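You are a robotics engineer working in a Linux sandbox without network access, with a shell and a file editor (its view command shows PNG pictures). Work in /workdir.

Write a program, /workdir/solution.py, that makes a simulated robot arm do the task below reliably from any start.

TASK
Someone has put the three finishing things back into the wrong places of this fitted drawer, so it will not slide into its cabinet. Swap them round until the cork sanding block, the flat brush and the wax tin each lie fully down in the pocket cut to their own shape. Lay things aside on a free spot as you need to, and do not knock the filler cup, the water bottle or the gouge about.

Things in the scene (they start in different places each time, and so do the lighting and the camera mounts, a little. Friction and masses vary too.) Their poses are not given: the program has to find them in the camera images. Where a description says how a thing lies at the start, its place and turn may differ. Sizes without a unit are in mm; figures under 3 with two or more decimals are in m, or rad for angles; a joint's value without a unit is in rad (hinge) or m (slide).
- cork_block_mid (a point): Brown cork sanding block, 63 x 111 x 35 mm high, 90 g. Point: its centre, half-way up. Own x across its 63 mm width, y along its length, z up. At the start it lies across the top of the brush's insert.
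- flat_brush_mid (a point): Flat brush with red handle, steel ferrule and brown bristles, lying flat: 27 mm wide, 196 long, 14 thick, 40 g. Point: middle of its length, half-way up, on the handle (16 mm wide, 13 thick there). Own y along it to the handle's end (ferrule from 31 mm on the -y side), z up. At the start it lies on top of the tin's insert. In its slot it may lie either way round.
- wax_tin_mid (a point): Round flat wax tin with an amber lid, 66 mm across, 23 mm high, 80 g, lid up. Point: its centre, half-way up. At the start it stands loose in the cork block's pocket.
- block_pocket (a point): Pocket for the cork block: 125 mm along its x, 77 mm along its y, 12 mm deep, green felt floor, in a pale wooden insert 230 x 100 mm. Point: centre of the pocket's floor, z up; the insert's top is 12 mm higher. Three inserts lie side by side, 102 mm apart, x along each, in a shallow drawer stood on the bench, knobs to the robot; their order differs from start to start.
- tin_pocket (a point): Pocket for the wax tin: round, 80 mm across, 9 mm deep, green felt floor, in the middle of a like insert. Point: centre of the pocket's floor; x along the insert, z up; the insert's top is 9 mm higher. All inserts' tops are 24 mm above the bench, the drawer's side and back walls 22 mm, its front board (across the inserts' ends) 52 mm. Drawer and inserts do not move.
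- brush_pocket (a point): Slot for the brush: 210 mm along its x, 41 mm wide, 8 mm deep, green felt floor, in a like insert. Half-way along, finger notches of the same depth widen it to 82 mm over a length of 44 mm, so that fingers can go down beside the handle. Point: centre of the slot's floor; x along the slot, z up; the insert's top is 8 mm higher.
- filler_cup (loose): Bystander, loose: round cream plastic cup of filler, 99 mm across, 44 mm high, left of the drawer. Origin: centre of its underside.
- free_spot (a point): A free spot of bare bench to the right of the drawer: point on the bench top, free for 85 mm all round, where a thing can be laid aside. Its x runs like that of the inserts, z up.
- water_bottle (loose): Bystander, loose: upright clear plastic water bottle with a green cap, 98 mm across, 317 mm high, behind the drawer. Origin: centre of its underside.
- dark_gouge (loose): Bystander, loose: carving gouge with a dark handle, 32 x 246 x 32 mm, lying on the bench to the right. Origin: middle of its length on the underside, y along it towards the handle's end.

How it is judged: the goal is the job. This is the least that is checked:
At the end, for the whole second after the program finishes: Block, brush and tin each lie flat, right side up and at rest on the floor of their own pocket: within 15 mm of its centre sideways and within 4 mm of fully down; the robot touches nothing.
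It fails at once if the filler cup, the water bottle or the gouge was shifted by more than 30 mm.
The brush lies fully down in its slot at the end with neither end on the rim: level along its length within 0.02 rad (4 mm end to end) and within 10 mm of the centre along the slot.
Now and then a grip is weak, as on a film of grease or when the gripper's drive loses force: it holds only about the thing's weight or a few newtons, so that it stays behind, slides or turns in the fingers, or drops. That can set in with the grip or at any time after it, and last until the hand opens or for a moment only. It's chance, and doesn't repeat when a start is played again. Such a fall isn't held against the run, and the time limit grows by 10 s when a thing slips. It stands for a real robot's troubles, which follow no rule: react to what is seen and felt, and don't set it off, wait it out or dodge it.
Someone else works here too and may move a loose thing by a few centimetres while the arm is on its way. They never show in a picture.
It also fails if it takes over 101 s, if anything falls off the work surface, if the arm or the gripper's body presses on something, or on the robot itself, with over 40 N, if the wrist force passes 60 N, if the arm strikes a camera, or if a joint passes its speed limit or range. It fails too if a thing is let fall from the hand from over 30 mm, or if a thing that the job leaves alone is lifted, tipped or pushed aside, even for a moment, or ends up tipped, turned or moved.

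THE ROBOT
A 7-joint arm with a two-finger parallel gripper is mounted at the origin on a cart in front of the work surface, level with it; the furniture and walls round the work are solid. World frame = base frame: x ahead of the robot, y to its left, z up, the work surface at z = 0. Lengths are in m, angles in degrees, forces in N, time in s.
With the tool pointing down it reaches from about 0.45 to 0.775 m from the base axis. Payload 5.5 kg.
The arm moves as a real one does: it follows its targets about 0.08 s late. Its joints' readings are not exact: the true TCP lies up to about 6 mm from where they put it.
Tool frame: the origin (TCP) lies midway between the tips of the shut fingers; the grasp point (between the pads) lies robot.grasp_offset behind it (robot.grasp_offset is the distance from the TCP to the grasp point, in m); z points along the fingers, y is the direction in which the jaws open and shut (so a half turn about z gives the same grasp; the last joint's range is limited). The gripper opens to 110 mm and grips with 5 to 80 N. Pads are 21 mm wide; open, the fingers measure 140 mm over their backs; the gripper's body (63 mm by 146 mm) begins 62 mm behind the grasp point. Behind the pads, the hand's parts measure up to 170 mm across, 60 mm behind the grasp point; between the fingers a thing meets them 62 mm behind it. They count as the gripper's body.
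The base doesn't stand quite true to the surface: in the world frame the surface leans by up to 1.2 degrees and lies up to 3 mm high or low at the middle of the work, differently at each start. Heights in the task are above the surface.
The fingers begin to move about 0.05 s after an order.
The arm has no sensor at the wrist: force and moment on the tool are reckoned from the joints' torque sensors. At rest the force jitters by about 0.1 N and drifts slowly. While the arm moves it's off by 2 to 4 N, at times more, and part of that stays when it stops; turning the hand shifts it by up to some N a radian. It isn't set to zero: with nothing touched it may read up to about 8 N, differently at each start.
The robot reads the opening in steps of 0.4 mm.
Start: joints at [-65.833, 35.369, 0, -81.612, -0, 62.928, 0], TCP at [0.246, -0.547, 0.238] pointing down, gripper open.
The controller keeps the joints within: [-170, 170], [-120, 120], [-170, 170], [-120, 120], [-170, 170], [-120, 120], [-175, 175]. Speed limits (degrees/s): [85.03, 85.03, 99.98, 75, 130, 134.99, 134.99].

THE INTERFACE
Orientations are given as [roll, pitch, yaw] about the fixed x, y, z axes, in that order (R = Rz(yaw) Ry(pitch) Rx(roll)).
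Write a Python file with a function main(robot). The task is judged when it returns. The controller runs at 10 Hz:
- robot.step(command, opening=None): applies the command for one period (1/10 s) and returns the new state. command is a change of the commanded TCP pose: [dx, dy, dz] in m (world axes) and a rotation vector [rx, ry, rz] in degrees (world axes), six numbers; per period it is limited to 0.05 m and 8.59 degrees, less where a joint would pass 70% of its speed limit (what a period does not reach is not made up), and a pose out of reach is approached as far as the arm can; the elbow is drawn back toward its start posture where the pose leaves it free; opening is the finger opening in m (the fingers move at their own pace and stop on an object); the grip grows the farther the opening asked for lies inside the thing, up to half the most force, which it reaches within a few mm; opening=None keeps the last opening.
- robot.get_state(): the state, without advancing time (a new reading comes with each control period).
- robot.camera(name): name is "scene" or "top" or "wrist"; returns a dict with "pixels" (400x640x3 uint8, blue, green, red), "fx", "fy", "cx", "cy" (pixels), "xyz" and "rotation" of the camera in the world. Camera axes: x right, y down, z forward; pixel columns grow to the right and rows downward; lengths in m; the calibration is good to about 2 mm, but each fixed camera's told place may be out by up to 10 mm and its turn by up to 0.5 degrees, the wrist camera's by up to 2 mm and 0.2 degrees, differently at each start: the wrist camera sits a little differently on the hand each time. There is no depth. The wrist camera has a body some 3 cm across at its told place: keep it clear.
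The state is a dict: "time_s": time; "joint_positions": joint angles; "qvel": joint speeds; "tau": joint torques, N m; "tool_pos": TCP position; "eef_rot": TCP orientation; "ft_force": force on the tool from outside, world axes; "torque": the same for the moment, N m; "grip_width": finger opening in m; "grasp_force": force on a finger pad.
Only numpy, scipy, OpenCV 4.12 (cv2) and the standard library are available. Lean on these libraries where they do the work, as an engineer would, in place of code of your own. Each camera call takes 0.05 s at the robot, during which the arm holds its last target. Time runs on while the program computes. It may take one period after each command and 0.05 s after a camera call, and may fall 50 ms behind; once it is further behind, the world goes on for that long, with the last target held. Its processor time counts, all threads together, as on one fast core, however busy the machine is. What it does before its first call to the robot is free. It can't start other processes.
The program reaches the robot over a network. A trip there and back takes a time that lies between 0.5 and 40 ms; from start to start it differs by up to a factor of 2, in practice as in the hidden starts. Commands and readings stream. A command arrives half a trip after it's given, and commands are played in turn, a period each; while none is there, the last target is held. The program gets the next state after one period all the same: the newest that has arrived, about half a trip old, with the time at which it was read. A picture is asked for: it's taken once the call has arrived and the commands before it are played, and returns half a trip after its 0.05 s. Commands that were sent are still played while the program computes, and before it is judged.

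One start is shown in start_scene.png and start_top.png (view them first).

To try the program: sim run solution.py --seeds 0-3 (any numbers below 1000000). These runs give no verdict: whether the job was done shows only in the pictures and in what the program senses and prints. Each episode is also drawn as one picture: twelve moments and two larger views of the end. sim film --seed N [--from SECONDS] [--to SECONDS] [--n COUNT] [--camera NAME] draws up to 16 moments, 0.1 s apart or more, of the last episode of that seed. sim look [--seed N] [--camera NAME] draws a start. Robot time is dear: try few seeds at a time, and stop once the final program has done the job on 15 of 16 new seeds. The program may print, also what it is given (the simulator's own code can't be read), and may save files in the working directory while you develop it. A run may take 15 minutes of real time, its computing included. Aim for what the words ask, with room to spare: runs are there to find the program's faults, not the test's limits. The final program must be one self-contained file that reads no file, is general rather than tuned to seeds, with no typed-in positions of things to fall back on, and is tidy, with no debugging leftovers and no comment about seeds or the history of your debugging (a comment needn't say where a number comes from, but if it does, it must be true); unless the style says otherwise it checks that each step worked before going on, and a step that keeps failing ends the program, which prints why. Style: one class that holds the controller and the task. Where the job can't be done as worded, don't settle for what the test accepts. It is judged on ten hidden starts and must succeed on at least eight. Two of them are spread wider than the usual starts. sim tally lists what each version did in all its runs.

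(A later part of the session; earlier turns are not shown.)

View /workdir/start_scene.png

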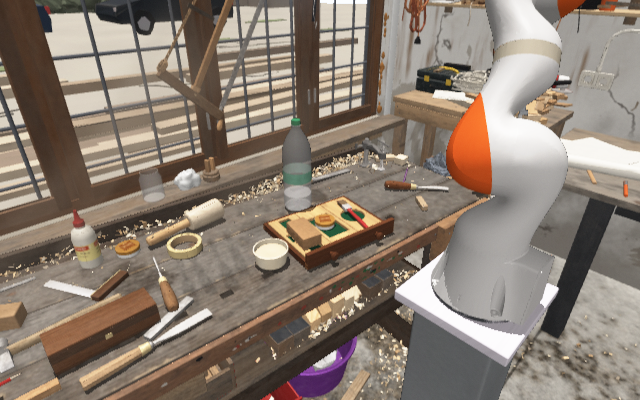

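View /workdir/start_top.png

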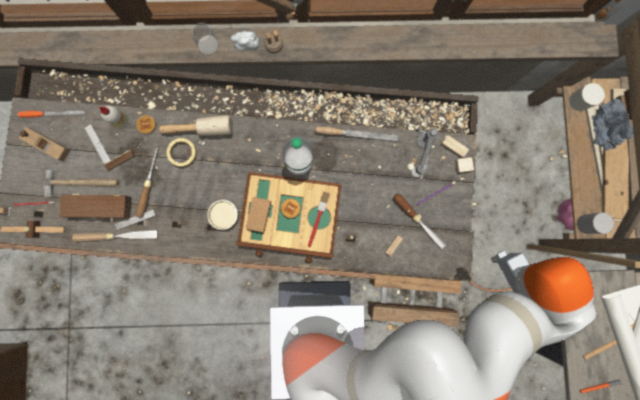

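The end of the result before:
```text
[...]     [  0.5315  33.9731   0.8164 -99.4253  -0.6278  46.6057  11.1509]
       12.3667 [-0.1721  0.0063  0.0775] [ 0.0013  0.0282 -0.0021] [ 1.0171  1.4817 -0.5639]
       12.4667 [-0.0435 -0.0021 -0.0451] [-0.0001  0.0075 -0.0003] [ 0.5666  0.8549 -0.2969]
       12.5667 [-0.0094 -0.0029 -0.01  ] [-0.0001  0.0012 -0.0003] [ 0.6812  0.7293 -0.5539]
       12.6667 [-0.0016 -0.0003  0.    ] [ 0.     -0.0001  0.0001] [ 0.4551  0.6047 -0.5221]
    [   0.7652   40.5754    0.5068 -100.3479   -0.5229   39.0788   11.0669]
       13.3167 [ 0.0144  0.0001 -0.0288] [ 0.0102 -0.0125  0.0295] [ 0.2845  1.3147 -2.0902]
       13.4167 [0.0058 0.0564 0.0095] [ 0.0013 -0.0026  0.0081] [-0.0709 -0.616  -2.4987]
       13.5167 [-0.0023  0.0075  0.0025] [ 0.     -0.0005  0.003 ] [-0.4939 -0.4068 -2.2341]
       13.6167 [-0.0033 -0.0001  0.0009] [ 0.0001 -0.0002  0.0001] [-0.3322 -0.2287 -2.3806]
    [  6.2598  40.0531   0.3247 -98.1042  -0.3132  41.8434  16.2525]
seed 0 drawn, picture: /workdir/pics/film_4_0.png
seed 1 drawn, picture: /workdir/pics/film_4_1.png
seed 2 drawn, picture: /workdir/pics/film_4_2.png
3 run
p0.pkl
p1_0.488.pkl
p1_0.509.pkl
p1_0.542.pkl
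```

```bash
cd /workdir; cat > v1.py <<'E'
import pickle,cv2,numpy as np,glob
for i,f in enumerate(sorted(glob.glob('d/p1*'))):
    sh,_=pickle.load(open(f,'rb'))
    ims=[c['pixels'] for t,n,c,s in sh if n=='wrist']
    cv2.imwrite(f'm{i}.png',np.vstack([np.hstack(ims[k:k+3]) for k in (0,3,6)]))
E
python3 v1.py
```

View /workdir/m0.png

View /workdir/m1.png

View /workdir/m2.png

View /workdir/pics/film_4_0.png

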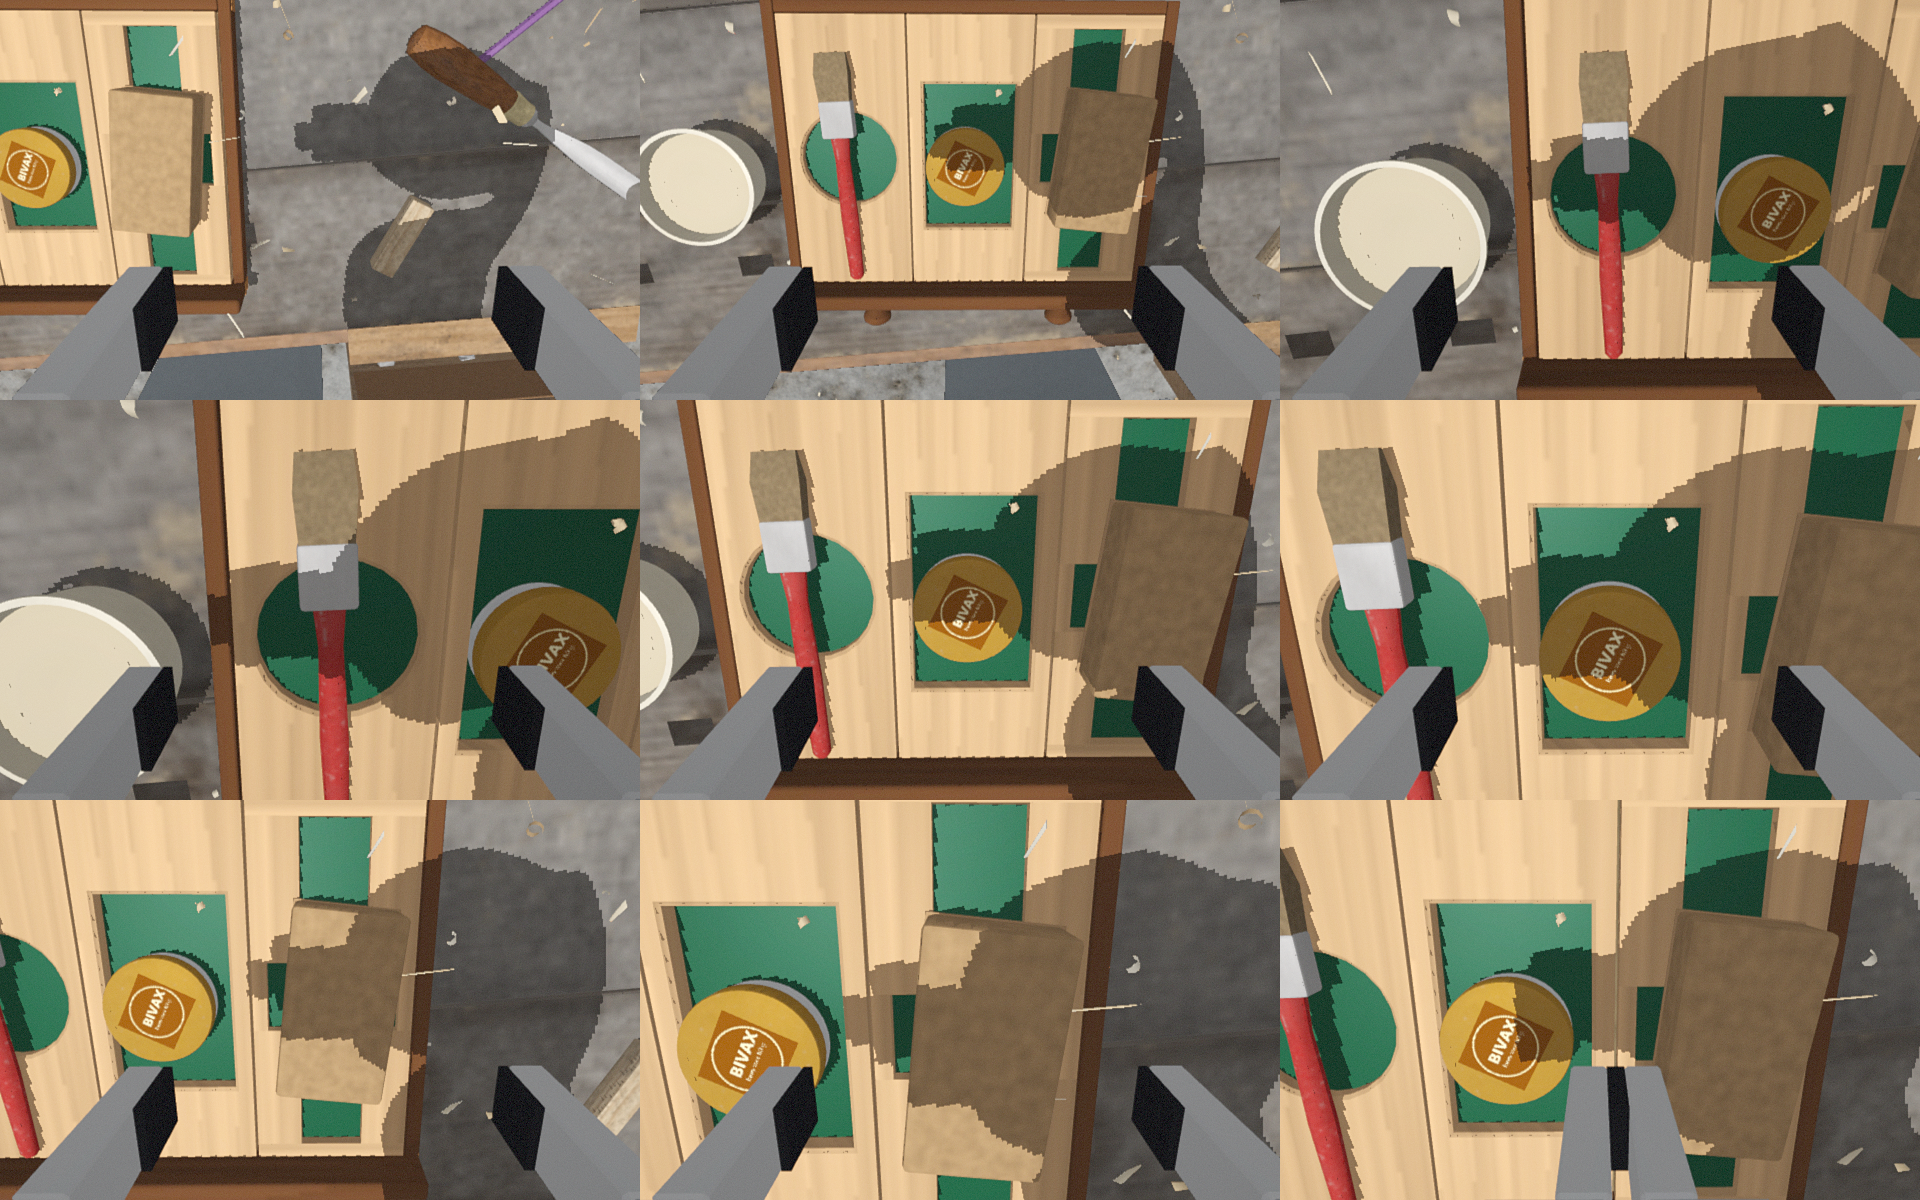

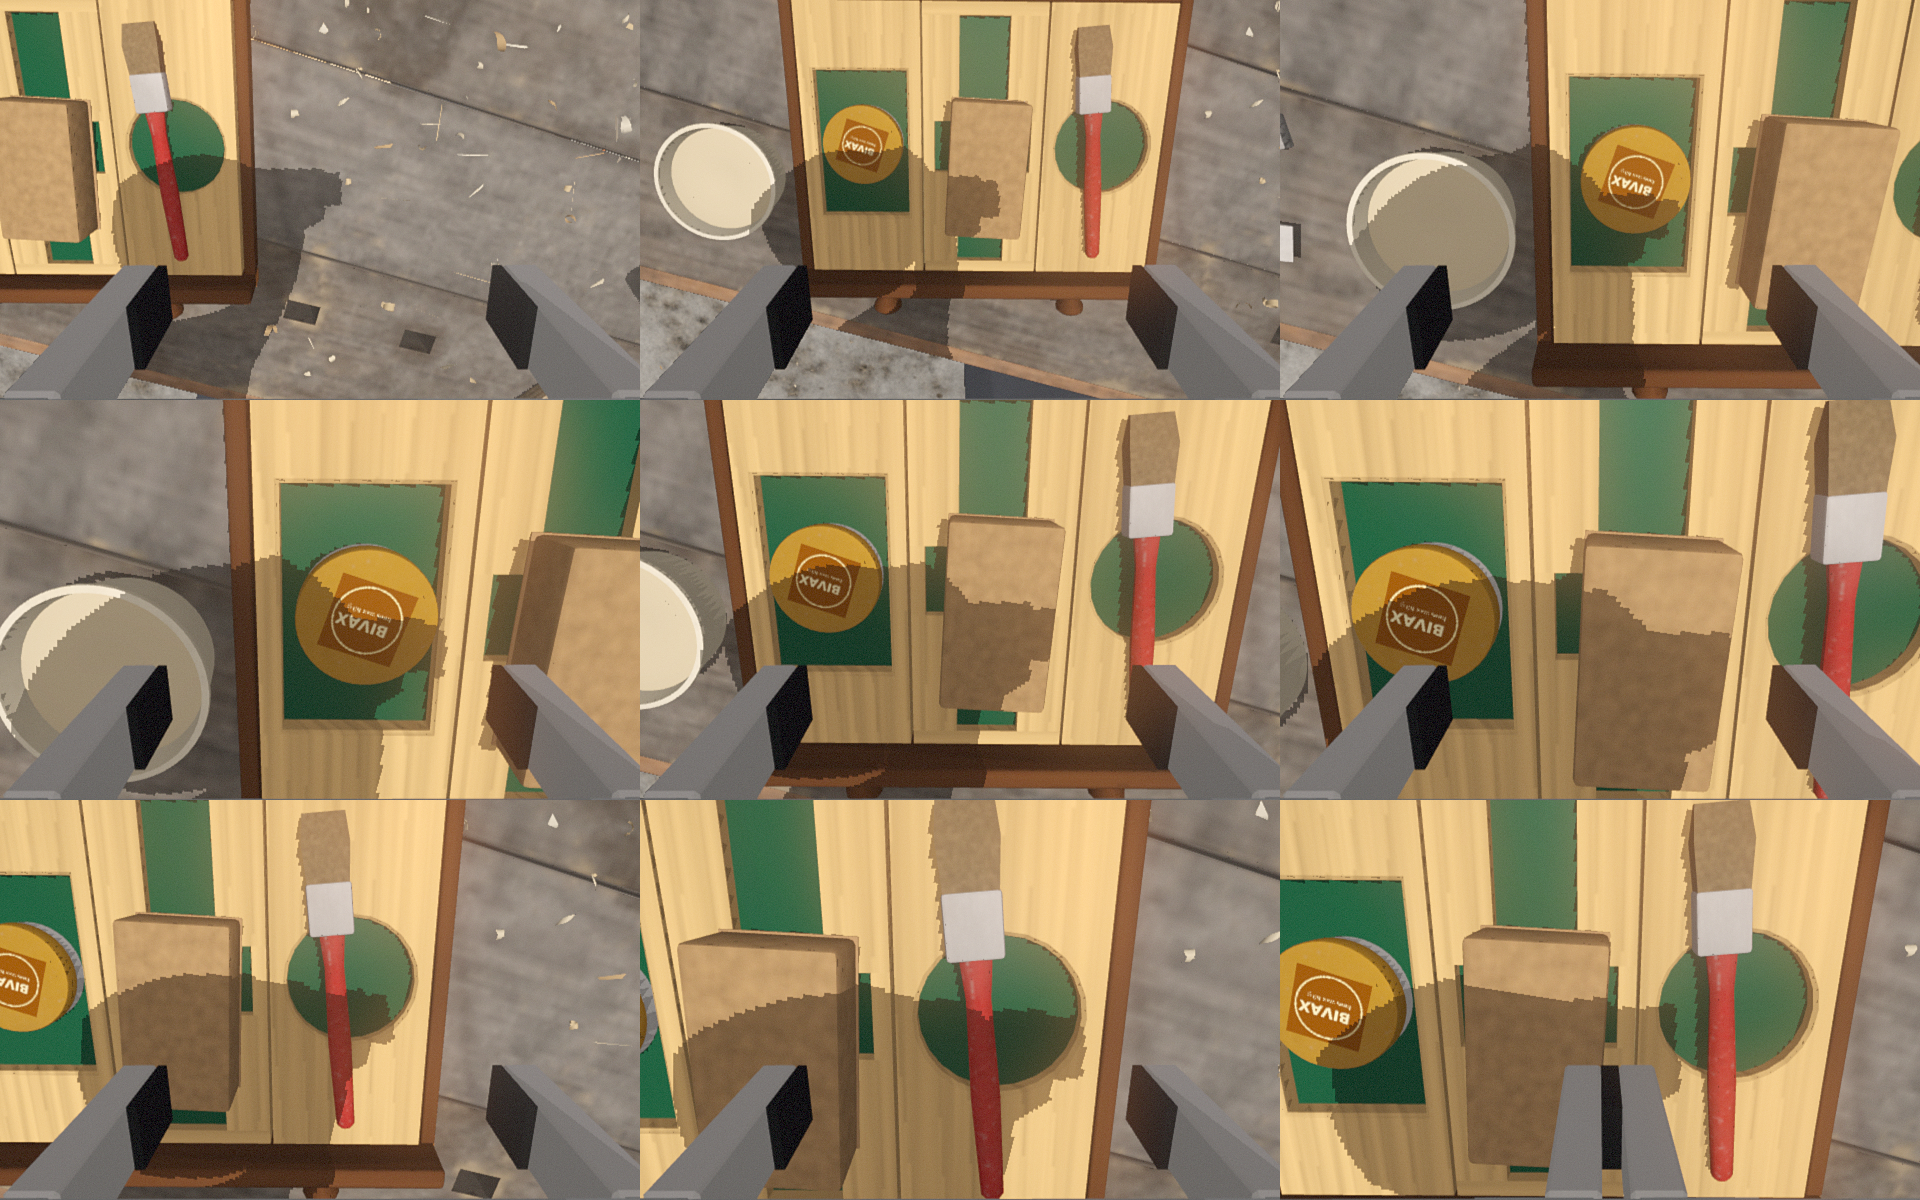

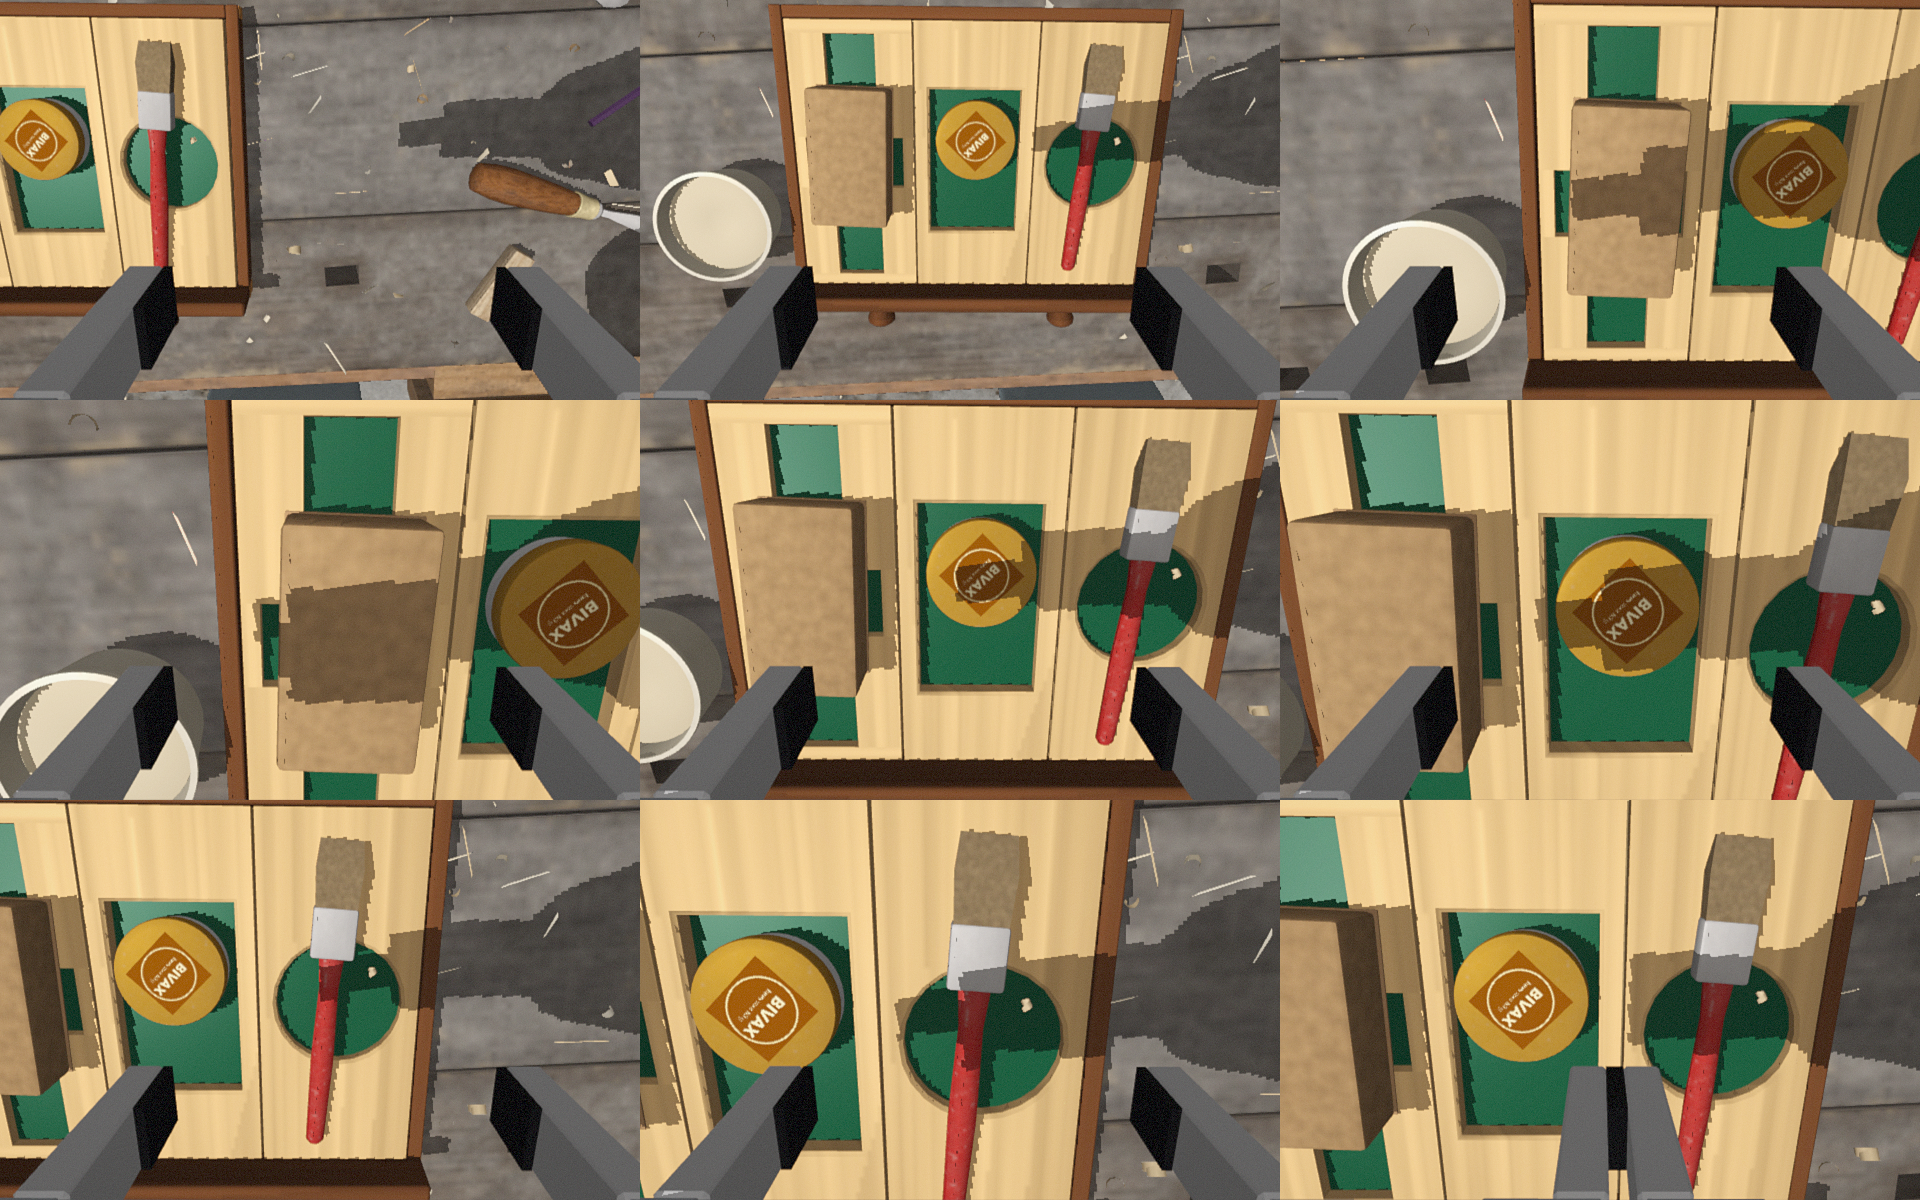

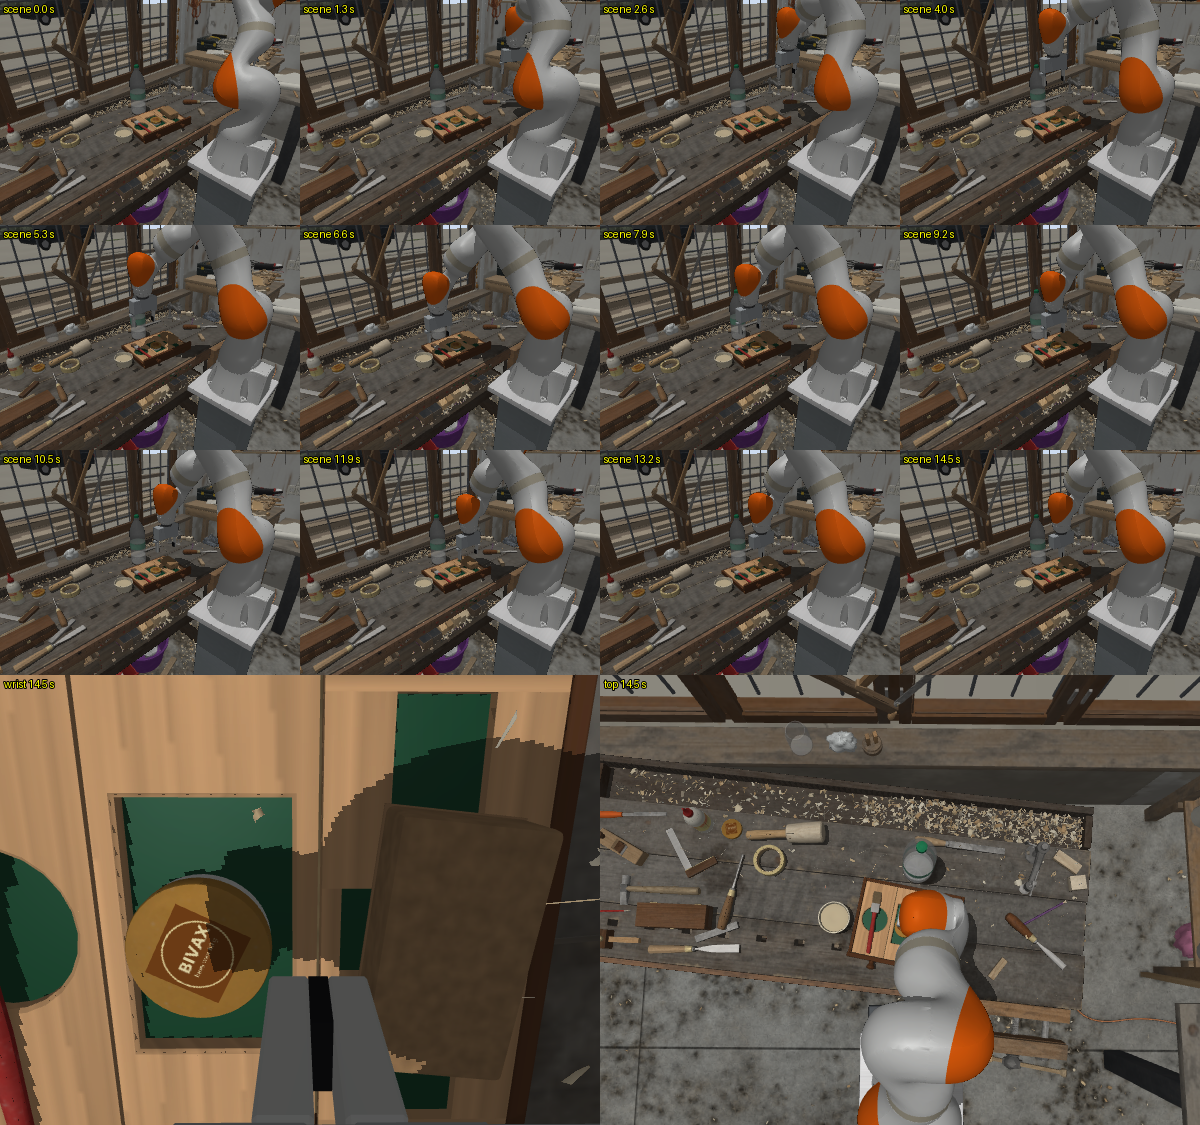

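```bash
cd /workdir; cat > v2.py <<'E'
import pickle,cv2,numpy as np,glob
from scipy.spatial.transform import Rotation as Rot
np.set_printoptions(precision=2,suppress=True,linewidth=200)
RR=lambda e:Rot.from_euler('xyz',e,degrees=True)
rows=[]
for i,f in enumerate(sorted(glob.glob('d/p1*'))):
    sh,_=pickle.load(open(f,'rb'))
    for t,n,c,s in sh:
        if n=='wrist' and t in('spot','survey','low1','low-1'):
            R=RR(s['eef_rot']);print(t,R.inv().apply(c['xyz']-s['tool_pos'])*1e3,(R.inv()*RR(c['rotation'])).as_euler('xyz',degrees=True),c['fx'],c['cx'],c['cy'])
        if n=='wrist' and t in('survey','mid0'):
            im=c['pixels'];h=cv2.cvtColor(cv2.GaussianBlur(im,(0,0),1),cv2.COLOR_BGR2HSV)
            L=np.log(im.astype(np.float32).mean(2)+5)
            g=cv2.GaussianBlur(L,(0,0),1.5); gy=np.abs(cv2.Sobel(g,cv2.CV_32F,0,1))/8
            tx=cv2.medianBlur(np.clip(gy*40000,0,255).astype(np.uint8),15)
            H=cv2.applyColorMap(np.clip((h[...,0].astype(int)-5)*10,0,255).astype(np.uint8),cv2.COLORMAP_JET)
            S=cv2.applyColorMap(h[...,1],cv2.COLORMAP_JET)
            rows.append(cv2.resize(np.hstack([im,H,S,cv2.applyColorMap(tx,cv2.COLORMAP_JET)]),None,fx=.75,fy=.75))
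cv2.imwrite('m.png',np.vstack(rows))
E
python3 v2.py
```

View /workdir/m.png

```text
spot [ -77.12    4.26 -136.04] [-17.4   -0.02 -90.01] 446.94616865430453 318.59524184506756 196.23603283527822
survey [ -77.12    4.26 -136.04] [-17.4   -0.02 -90.02] 446.94616865430453 318.59524184506756 196.23603283527822
low1 [ -77.12    4.26 -136.04] [-17.4   -0.02 -90.01] 446.94616865430453 318.59524184506756 196.23603283527822
low-1 [ -77.12    4.27 -136.04] [-17.4   -0.02 -90.01] 446.94616865430453 318.59524184506756 196.23603283527822
spot [ -77.12    4.27 -136.03] [-17.4   -0.02 -90.02] 446.94616865430453 318.59524184506756 196.23603283527822
survey [ -77.12    4.27 -136.04] [-17.4   -0.02 -90.01] 446.94616865430453 318.59524184506756 196.23603283527822
low1 [ -77.12    4.26 -136.04] [-17.4   -0.02 -90.01] 446.94616865430453 318.59524184506756 196.23603283527822
low-1 [ -77.12    4.27 -136.04] [-17.4   -0.02 -90.01] 446.94616865430453 318.59524184506756 196.23603283527822
spot [ -77.12    4.27 -136.03] [-17.4   -0.02 -90.02] 446.94616865430453 318.59524184506756 196.23603283527822
survey [ -77.12    4.27 -136.03] [-17.4   -0.02 -90.01] 446.94616865430453 318.59524184506756 196.23603283527822
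low1 [ -77.12    4.27 -136.03] [-17.4   -0.02 -90.01] 446.94616865430453 318.59524184506756 196.23603283527822
low-1 [ -77.12    4.27 -136.03] [-17.4   -0.02 -90.01] 446.94616865430453 318.59524184506756 196.23603283527822
```

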